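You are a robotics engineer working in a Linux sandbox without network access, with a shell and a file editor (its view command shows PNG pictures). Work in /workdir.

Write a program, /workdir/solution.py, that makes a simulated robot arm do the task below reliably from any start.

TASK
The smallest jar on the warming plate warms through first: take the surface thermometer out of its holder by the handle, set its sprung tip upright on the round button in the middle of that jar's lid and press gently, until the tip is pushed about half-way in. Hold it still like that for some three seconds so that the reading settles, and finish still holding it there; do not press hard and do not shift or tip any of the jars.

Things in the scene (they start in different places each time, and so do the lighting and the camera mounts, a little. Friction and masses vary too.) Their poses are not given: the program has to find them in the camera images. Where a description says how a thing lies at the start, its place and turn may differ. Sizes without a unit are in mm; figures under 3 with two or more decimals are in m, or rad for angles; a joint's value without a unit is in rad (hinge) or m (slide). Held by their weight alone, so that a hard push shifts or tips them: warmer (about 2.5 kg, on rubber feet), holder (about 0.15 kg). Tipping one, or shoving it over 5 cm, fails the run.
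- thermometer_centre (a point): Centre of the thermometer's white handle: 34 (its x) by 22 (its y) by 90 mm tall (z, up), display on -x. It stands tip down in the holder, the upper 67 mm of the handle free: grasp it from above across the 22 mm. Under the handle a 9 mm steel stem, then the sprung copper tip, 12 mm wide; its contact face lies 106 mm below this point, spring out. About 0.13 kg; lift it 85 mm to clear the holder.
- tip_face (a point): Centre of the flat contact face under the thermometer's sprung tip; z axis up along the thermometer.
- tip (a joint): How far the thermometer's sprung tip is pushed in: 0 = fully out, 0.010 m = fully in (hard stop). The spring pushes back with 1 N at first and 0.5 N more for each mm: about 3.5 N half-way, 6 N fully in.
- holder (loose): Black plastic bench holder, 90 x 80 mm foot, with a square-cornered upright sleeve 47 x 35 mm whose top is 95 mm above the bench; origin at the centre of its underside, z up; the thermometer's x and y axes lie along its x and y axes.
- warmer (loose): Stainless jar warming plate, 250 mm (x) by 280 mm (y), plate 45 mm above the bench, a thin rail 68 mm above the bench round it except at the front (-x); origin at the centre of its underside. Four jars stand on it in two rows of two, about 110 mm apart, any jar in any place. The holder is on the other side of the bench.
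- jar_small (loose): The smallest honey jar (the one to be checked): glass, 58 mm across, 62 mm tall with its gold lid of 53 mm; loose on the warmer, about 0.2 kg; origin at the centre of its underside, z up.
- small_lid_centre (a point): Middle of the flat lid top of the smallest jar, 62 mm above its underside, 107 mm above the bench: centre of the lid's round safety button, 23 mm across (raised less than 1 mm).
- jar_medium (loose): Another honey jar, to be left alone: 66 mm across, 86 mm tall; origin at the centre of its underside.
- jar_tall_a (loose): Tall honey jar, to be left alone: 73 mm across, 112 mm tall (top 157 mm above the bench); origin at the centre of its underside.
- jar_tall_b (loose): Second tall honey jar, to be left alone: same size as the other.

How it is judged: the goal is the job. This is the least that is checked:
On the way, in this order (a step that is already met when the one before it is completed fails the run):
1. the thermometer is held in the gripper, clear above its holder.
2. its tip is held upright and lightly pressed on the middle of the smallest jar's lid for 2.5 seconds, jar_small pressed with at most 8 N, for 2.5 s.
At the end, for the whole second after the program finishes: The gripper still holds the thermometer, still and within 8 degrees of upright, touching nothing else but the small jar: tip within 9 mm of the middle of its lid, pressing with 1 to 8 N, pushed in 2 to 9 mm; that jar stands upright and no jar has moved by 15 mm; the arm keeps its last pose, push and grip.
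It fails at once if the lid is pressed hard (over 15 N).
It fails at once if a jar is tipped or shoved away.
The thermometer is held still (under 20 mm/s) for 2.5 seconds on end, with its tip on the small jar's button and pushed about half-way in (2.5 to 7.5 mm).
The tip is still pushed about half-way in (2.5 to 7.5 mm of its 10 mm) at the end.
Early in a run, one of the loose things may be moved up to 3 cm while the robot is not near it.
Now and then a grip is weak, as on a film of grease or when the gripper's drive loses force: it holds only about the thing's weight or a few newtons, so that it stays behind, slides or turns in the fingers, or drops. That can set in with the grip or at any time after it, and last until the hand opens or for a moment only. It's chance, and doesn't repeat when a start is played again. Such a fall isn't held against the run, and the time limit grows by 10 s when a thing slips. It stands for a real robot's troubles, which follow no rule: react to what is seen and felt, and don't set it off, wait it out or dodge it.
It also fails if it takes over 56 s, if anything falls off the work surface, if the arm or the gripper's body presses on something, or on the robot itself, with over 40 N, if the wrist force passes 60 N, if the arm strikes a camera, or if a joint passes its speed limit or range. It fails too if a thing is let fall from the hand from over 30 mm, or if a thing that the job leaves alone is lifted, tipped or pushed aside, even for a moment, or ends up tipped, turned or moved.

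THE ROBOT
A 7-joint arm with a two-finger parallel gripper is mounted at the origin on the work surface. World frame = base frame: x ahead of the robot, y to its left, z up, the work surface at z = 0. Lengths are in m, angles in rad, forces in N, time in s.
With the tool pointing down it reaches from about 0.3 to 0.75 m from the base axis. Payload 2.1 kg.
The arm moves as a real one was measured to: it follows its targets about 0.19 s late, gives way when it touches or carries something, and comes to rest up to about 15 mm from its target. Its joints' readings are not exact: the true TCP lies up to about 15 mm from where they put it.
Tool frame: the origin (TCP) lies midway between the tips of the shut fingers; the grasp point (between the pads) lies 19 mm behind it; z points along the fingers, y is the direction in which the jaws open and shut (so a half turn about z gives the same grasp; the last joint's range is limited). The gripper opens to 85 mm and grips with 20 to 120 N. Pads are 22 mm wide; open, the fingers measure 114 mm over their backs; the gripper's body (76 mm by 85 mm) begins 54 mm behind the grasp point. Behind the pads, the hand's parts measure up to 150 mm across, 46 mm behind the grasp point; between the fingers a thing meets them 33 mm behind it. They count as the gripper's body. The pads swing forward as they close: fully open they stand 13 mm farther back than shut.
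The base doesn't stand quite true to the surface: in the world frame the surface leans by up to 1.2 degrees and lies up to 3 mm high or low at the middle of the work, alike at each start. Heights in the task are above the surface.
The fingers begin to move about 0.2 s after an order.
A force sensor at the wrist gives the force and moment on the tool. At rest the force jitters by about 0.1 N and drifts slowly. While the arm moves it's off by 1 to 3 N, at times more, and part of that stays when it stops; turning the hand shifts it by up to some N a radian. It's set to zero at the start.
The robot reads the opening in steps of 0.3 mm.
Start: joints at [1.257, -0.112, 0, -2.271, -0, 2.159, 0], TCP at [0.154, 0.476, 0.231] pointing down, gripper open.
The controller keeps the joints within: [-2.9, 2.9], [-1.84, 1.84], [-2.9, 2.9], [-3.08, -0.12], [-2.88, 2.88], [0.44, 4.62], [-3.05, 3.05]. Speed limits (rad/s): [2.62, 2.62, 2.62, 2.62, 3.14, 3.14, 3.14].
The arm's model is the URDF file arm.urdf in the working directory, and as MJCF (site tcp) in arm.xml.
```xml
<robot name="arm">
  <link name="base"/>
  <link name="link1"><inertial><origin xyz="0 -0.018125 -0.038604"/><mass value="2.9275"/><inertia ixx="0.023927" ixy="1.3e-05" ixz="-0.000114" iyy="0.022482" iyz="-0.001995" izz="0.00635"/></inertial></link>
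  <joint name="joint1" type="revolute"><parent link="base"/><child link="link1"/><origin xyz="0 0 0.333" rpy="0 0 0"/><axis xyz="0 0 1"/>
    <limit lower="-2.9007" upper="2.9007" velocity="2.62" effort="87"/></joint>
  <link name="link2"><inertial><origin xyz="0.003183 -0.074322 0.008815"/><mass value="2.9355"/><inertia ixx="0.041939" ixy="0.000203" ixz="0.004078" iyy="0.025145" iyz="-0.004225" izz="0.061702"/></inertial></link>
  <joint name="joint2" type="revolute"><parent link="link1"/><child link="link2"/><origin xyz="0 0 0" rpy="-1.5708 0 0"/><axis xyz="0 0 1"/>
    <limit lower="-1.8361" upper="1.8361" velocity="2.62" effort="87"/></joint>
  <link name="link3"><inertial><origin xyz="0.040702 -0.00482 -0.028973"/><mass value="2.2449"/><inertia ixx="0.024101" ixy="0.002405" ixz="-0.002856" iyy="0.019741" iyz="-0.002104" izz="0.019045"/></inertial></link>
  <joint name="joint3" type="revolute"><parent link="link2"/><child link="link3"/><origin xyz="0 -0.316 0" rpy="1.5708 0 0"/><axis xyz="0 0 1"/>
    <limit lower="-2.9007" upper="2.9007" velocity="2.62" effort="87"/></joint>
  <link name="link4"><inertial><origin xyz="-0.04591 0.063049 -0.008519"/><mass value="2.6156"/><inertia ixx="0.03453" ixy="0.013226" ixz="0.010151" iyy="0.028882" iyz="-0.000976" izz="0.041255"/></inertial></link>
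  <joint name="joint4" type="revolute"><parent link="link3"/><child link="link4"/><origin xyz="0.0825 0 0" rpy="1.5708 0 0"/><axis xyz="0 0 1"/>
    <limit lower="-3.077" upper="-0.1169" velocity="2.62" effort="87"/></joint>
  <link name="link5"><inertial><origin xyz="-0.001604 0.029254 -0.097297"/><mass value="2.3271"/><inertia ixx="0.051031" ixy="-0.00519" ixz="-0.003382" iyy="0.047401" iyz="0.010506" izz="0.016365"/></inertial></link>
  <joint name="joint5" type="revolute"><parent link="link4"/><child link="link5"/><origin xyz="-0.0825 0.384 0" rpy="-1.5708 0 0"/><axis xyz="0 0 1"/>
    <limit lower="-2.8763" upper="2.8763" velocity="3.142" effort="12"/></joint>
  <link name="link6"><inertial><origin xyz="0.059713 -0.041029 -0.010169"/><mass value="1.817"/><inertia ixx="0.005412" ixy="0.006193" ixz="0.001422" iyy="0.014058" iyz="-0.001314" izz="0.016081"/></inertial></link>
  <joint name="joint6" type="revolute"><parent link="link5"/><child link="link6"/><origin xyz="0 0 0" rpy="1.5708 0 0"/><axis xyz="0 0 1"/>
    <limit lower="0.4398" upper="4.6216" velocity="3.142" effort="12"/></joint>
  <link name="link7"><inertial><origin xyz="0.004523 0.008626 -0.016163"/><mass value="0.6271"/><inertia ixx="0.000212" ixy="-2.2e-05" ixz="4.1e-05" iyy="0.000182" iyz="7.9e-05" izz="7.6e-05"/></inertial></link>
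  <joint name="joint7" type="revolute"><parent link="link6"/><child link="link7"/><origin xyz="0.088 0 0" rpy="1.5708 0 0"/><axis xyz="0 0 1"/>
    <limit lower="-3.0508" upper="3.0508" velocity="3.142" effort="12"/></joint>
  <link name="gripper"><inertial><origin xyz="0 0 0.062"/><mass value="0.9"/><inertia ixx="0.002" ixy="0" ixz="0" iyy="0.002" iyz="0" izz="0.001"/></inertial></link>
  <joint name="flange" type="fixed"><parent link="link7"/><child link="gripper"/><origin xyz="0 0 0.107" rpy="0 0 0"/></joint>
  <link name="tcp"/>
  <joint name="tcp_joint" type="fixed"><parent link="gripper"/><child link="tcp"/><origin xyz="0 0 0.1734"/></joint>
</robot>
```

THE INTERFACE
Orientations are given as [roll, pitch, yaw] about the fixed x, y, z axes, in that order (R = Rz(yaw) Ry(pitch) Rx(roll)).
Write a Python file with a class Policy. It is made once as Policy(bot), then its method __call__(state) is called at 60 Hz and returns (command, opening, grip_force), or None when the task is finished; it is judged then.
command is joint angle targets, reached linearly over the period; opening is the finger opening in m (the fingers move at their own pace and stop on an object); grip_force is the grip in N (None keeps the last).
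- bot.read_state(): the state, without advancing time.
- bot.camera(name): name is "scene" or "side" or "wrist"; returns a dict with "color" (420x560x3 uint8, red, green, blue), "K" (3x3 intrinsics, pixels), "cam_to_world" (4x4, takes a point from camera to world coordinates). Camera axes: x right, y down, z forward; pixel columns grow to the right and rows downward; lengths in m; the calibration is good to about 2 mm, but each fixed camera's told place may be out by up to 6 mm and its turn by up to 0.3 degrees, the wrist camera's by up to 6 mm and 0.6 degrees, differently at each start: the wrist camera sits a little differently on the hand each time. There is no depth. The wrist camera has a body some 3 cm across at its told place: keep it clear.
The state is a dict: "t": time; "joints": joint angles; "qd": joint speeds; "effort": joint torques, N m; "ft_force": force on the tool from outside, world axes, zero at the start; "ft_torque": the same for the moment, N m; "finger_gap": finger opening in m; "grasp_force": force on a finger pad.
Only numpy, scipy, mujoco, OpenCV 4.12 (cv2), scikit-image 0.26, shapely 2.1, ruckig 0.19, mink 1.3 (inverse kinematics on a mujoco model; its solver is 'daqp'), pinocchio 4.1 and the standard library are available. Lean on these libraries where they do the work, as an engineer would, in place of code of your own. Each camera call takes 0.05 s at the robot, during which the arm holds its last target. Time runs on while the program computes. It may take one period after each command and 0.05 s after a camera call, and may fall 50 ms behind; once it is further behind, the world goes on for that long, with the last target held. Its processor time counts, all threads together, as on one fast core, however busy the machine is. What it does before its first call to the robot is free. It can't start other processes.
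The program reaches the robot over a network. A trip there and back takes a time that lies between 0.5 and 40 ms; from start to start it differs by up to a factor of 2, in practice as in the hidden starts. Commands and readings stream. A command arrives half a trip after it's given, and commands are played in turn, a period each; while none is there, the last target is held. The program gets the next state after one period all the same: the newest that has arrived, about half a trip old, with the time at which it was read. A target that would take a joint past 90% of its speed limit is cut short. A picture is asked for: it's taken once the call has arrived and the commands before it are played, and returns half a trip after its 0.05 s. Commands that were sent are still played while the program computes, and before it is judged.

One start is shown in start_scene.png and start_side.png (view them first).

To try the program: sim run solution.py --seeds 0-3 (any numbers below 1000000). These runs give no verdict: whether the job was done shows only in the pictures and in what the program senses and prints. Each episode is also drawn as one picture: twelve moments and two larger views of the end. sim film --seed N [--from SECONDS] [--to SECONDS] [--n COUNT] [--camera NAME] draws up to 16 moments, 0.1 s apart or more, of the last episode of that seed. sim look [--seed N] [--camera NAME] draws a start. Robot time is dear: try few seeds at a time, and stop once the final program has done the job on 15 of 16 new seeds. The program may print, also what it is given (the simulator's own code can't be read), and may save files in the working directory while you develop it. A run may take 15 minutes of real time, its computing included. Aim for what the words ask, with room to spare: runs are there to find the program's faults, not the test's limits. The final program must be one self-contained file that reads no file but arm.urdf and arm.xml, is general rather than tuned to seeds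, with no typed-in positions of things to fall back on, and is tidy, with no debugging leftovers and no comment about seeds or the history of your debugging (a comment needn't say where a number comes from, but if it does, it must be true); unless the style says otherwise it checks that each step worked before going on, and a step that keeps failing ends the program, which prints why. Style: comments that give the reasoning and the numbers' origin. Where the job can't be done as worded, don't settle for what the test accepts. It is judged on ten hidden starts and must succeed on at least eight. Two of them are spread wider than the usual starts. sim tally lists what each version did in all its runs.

View /workdir/start_scene.png

View /workdir/start_side.png

```bash
cd /workdir; ls -la; cat arm.xml; sim --help; sim run --help; sim look --help; nproc
```

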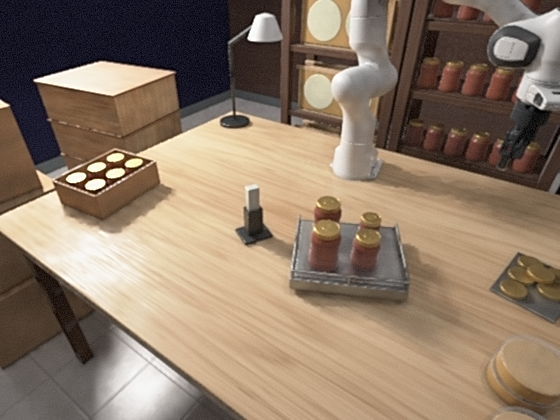

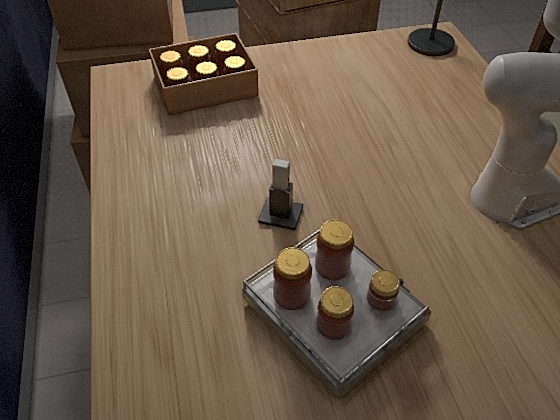

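```text
total 728
drwxr-xr-x  3 agent agent   4096 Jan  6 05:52 .
drwxr-xr-x 23 root  root    4096 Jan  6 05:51 ..
-rw-r--r--  1 agent agent   3548 Jan  1  1970 arm.urdf
-rw-r--r--  1 agent agent   2519 Jan  1  1970 arm.xml
drwxr-xr-x  2 agent agent   4096 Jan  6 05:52 pics
-rw-r--r--  1 agent agent 367078 Jan  1  1970 start_scene.png
-rw-r--r--  1 agent agent 355239 Jan  1  1970 start_side.png
<mujoco model="arm">
  <compiler angle="radian" eulerseq="XYZ"/>
  <worldbody>
    <body name="link1" pos="0 0 0.333" euler="0 0 0">
      <joint name="joint1" axis="0 0 1" range="-2.9007 2.9007" armature="0.254"/>
      <inertial pos="0 -0.018125 -0.038604" mass="2.9275" fullinertia="0.023927 0.022482 0.00635 1.3e-05 -0.000114 -0.001995"/>
      <body name="link2" pos="0 0 0" euler="-1.5708 0 0">
        <joint name="joint2" axis="0 0 1" range="-1.8361 1.8361" armature="0.169"/>
        <inertial pos="0.003183 -0.074322 0.008815" mass="2.9355" fullinertia="0.041939 0.025145 0.061702 0.000203 0.004078 -0.004225"/>
        <body name="link3" pos="0 -0.316 0" euler="1.5708 0 0">
          <joint name="joint3" axis="0 0 1" range="-2.9007 2.9007" armature="0.118"/>
          <inertial pos="0.040702 -0.00482 -0.028973" mass="2.2449" fullinertia="0.024101 0.019741 0.019045 0.002405 -0.002856 -0.002104"/>
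          <body name="link4" pos="0.0825 0 0" euler="1.5708 0 0">
            <joint name="joint4" axis="0 0 1" range="-3.077 -0.1169" armature="0.106"/>
            <inertial pos="-0.04591 0.063049 -0.008519" mass="2.6156" fullinertia="0.03453 0.028882 0.041255 0.013226 0.010151 -0.000976"/>
            <body name="link5" pos="-0.0825 0.384 0" euler="-1.5708 0 0">
              <joint name="joint5" axis="0 0 1" range="-2.8763 2.8763" armature="0.0643"/>
              <inertial pos="-0.001604 0.029254 -0.097297" mass="2.3271" fullinertia="0.051031 0.047401 0.016365 -0.00519 -0.003382 0.010506"/>
              <body name="link6" pos="0 0 0" euler="1.5708 0 0">
                <joint name="joint6" axis="0 0 1" range="0.4398 4.6216" armature="0.0464"/>
                <inertial pos="0.059713 -0.041029 -0.010169" mass="1.817" fullinertia="0.005412 0.014058 0.016081 0.006193 0.001422 -0.001314"/>
                <body name="link7" pos="0.088 0 0" euler="1.5708 0 0">
                  <joint name="joint7" axis="0 0 1" range="-3.0508 3.0508" armature="0.0324"/>
                  <inertial pos="0.004523 0.008626 -0.016163" mass="0.6271" fullinertia="0.000212 0.000182 7.6e-05 -2.2e-05 4.1e-05 7.9e-05"/>
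                  <body name="gripper" pos="0 0 0.107" euler="0 0 0">
                    <inertial pos="0 0 0.062" mass="0.9" diaginertia="0.002 0.002 0.001"/>
                    <site name="tcp" pos="0 0 0.1734"/>
                  </body>
                </body>
              </body>
            </body>
          </body>
        </body>
      </body>
    </body>
  </worldbody>
</mujoco>usage: sim [-h] {run,look,film,tally} ...

positional arguments:
  {run,look,film,tally}

options:
  -h, --help            show this help message and exit
usage: sim run [-h] [--seeds SEEDS] [--film] program

positional arguments:
  program

options:
  -h, --help     show this help message and exit
  --seeds SEEDS
  --film
usage: sim look [-h] [--seed SEED] [--camera CAMERA]

options:
  -h, --help       show this help message and exit
  --seed SEED
  --camera CAMERA
4
```

```bash
cd /workdir; for s in 1 2 3 4 5 6; do sim look --seed $s; done; sim look --seed 1 --camera wrist; ls -la pics; sim film --help; python -c "import cv2,mujoco;print(mujoco.__version__)"
```

```text
picture: /workdir/pics/look_1.png
picture: /workdir/pics/look_2.png
picture: /workdir/pics/look_3.png
picture: /workdir/pics/look_4.png
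picture: /workdir/pics/look_5.png
picture: /workdir/pics/look_6.png
picture: /workdir/pics/look_7.png
total 2400
drwxr-xr-x 2 agent agent   4096 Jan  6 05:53 .
drwxr-xr-x 3 agent agent   4096 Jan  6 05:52 ..
-rw-r--r-- 1 agent agent 359987 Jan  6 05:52 look_1.png
-rw-r--r-- 1 agent agent 365513 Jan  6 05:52 look_2.png
-rw-r--r-- 1 agent agent 365292 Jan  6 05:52 look_3.png
-rw-r--r-- 1 agent agent 359913 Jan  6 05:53 look_4.png
-rw-r--r-- 1 agent agent 360730 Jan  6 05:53 look_5.png
-rw-r--r-- 1 agent agent 352843 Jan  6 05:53 look_6.png
-rw-r--r-- 1 agent agent 268156 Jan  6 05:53 look_7.png
usage: sim film [-h] [--seed SEED] [--from START] [--to STOP] [--n N]
                [--camera CAMERA]

options:
  -h, --help       show this help message and exit
  --seed SEED
  --from START
  --to STOP
  --n N
  --camera CAMERA
3.10.0
```

```bash
cd /workdir; python -c "
import cv2,numpy as np
I=[cv2.imread(f'pics/look_{i}.png') for i in range(1,7)]
cv2.imwrite('m.png',np.vstack([np.hstack(I[:3]),np.hstack(I[3:])]))"
```

View /workdir/m.png

View /workdir/pics/look_7.png

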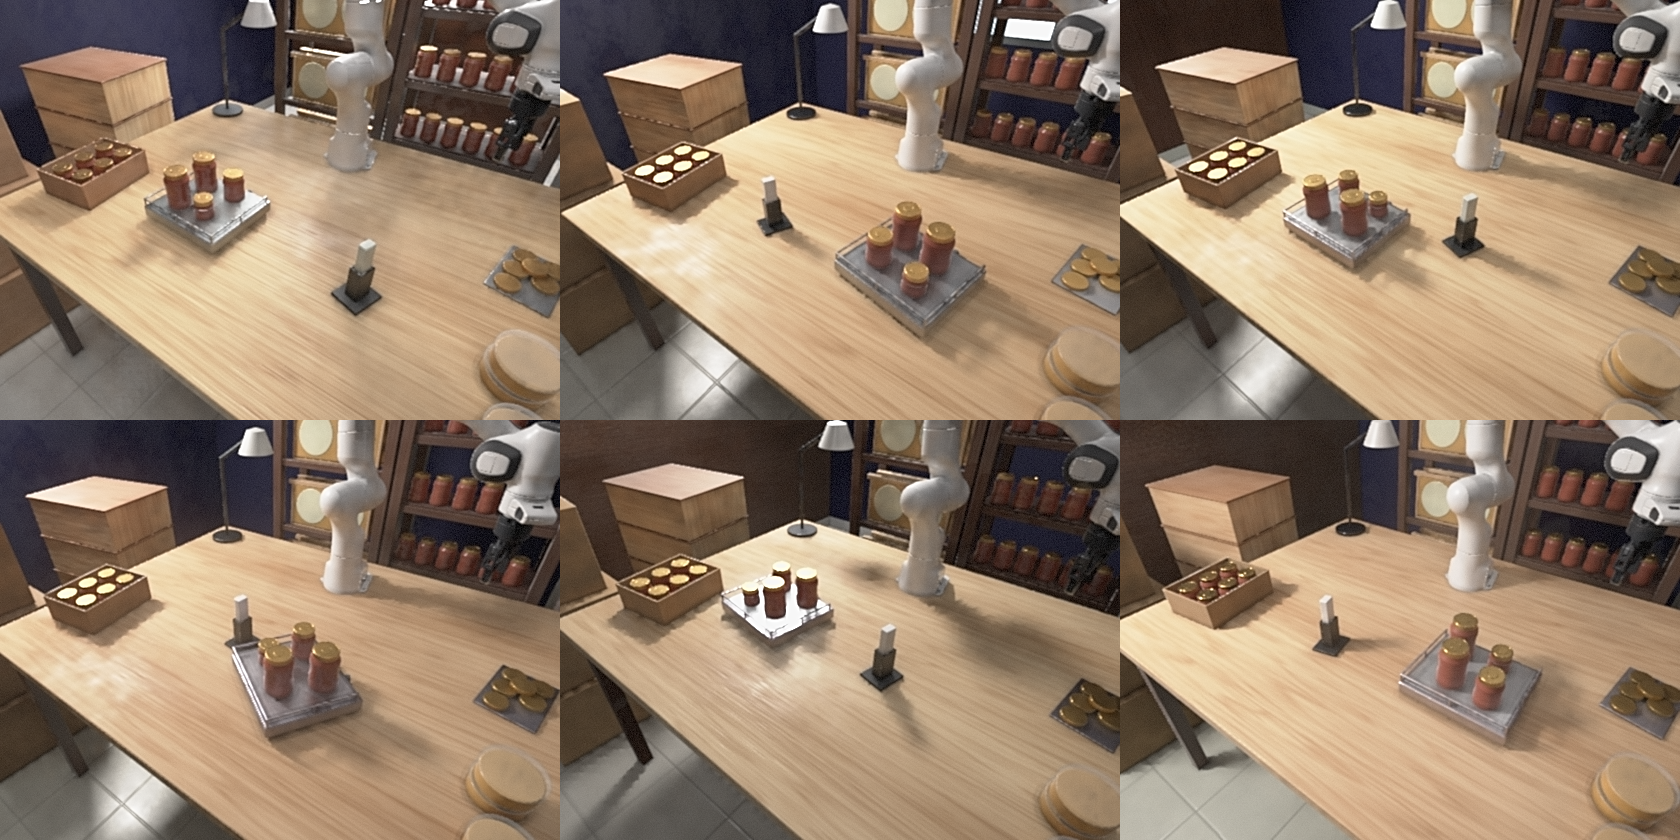

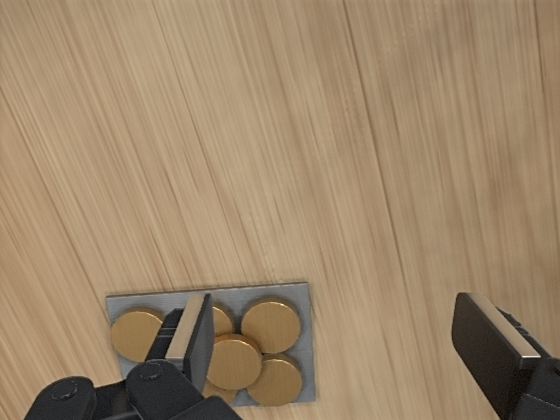

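```bash
cd /workdir; mkdir -p dev; cat > dev/p0.py <<'E'
import numpy as np, mujoco
np.set_printoptions(precision=4,suppress=True)
class Policy:
    def __init__(s,bot):
        m=mujoco.MjModel.from_xml_path('arm.xml');d=mujoco.MjData(m)
        st=bot.read_state();print(st)
        d.qpos[:]=st['joints'];mujoco.mj_forward(m,d)
        T=np.eye(4);T[:3,:3]=d.site_xmat[0].reshape(3,3);T[:3,3]=d.site_xpos[0];print(T)
        for n in ('scene','side','wrist'):
            c=bot.camera(n);print(n,c.keys(),c['K'],c['cam_to_world'],sep='\n')
        print(np.linalg.inv(T)@c['cam_to_world'])
    def __call__(s,st): return None
E
sim run dev/p0.py --seeds 1-2
```

```text
seed 1: ran (1.52 s)
  peaks (forces smoothed over 0.04 s; joint_speed as a share of its limit): {'wrist_N': 0.05, 'joint_speed': 0.0}
  printed:
    {'t': 0.0, 'joints': array([ 1.257 , -0.1095,  0.    , -2.2713,  0.    ,  2.1593, -0.    ]), 'qd': array([-0.001 , -0.0004,  0.0012,  0.0005,  0.0006,  0.0009,  0.0009]), 'effort': array([ -0.136 , -26.9833,  -0.2054,  23.1143,   0.6777,   2.4582,
             0.0406]), 'ft_force': array([0., 0., 0.]), 'ft_torque': array([ 0.0065, -0.0149,  0.0044]), 'grasp_force': 0.0, 'finger_gap': 0.085316}
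    [[ 0.3087  0.9512 -0.0008  0.1542]
     [ 0.9512 -0.3087 -0.0024  0.4752]
     [-0.0025 -0.     -1.      0.2301]
     [ 0.      0.      0.      1.    ]]
    scene
    dict_keys(['color', 'K', 'cam_to_world'])
    [[365.4021   0.     266.9819]
     [  0.     365.4021 212.2698]
     [  0.       0.       1.    ]]
    [[-0.5751  0.4836 -0.6598  1.1655]
     [ 0.818   0.3459 -0.4595  0.4521]
     [ 0.006  -0.8041 -0.5945  0.6559]
     [ 0.      0.      0.      1.    ]]
    side
    dict_keys(['color', 'K', 'cam_to_world'])
    [[543.0456   0.     284.7569]
     [  0.     543.0456 204.7322]
     [  0.       0.       1.    ]]
    [[-0.974   0.1731 -0.1458  0.7042]
     [ 0.2261  0.7155 -0.661   0.7579]
     [-0.0101 -0.6768 -0.7361  0.9421]
     [ 0.      0.      0.      1.    ]]
    wrist
    dict_keys(['color', 'K', 'cam_to_world'])
    [[412.8705   0.     280.0596]
     [  0.     412.8705 208.6345]
     [  0.       0.       1.    ]]
    [[-0.9512  0.2941  0.0935  0.151 ]
     [ 0.3086  0.9059  0.29    0.3931]
     [ 0.0006  0.3047 -0.9524  0.3725]
     [ 0.      0.      0.      1.    ]]
    [[-0.0001  0.9517  0.3071 -0.0794]
     [-1.      0.0001 -0.0006  0.0223]
     [-0.0006 -0.3071  0.9517 -0.1422]
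     [ 0.      0.      0.      1.    ]]
seed 2: ran (1.52 s)
  peaks (forces smoothed over 0.04 s; joint_speed as a share of its limit): {'wrist_N': 0.05, 'joint_speed': 0.0}
  printed:
    {'t': 0.0, 'joints': array([ 1.257 , -0.1095,  0.    , -2.2713, -0.    ,  2.1593,  0.    ]), 'qd': array([ 0.0008,  0.0001,  0.0006, -0.0014,  0.0005,  0.0003,  0.0005]), 'effort': array([ -0.1391, -27.0025,  -0.2367,  23.0892,   0.6648,   2.4516,
             0.0183]), 'ft_force': array([0., 0., 0.]), 'ft_torque': array([ 0.0016,  0.0086, -0.0047]), 'grasp_force': 0.0, 'finger_gap': 0.085316}
    [[ 0.3087  0.9512 -0.0008  0.1542]
     [ 0.9512 -0.3087 -0.0023  0.4752]
     [-0.0025 -0.     -1.      0.2301]
     [ 0.      0.      0.      1.    ]]
    scene
    dict_keys(['color', 'K', 'cam_to_world'])
    [[365.4021   0.     266.9819]
     [  0.     365.4021 212.2698]
     [  0.       0.       1.    ]]
    [[-0.5992  0.4859 -0.6363  1.1821]
     [ 0.8004  0.3433 -0.4915  0.4798]
     [-0.0203 -0.8038 -0.5946  0.6798]
     [ 0.      0.      0.      1.    ]]
    side
    dict_keys(['color', 'K', 'cam_to_world'])
    [[543.0456   0.     284.7569]
     [  0.     543.0456 204.7322]
     [  0.       0.       1.    ]]
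    [[-0.9847  0.1243 -0.1225  0.7006]
     [ 0.1743  0.7287 -0.6623  0.7619]
     [ 0.0069 -0.6735 -0.7391  0.9639]
     [ 0.      0.      0.      1.    ]]
    wrist
    dict_keys(['color', 'K', 'cam_to_world'])
    [[412.8705   0.     280.0596]
     [  0.     412.8705 208.6345]
     [  0.       0.       1.    ]]
    [[-0.9512  0.2941  0.0935  0.151 ]
     [ 0.3086  0.9059  0.29    0.3931]
     [ 0.0006  0.3047 -0.9524  0.3725]
     [ 0.      0.      0.      1.    ]]
    [[-0.0001  0.9517  0.3071 -0.0794]
     [-1.      0.0001 -0.0006  0.0223]
     [-0.0006 -0.3071  0.9517 -0.1422]
     [ 0.      0.      0.      1.    ]]
2 run
```

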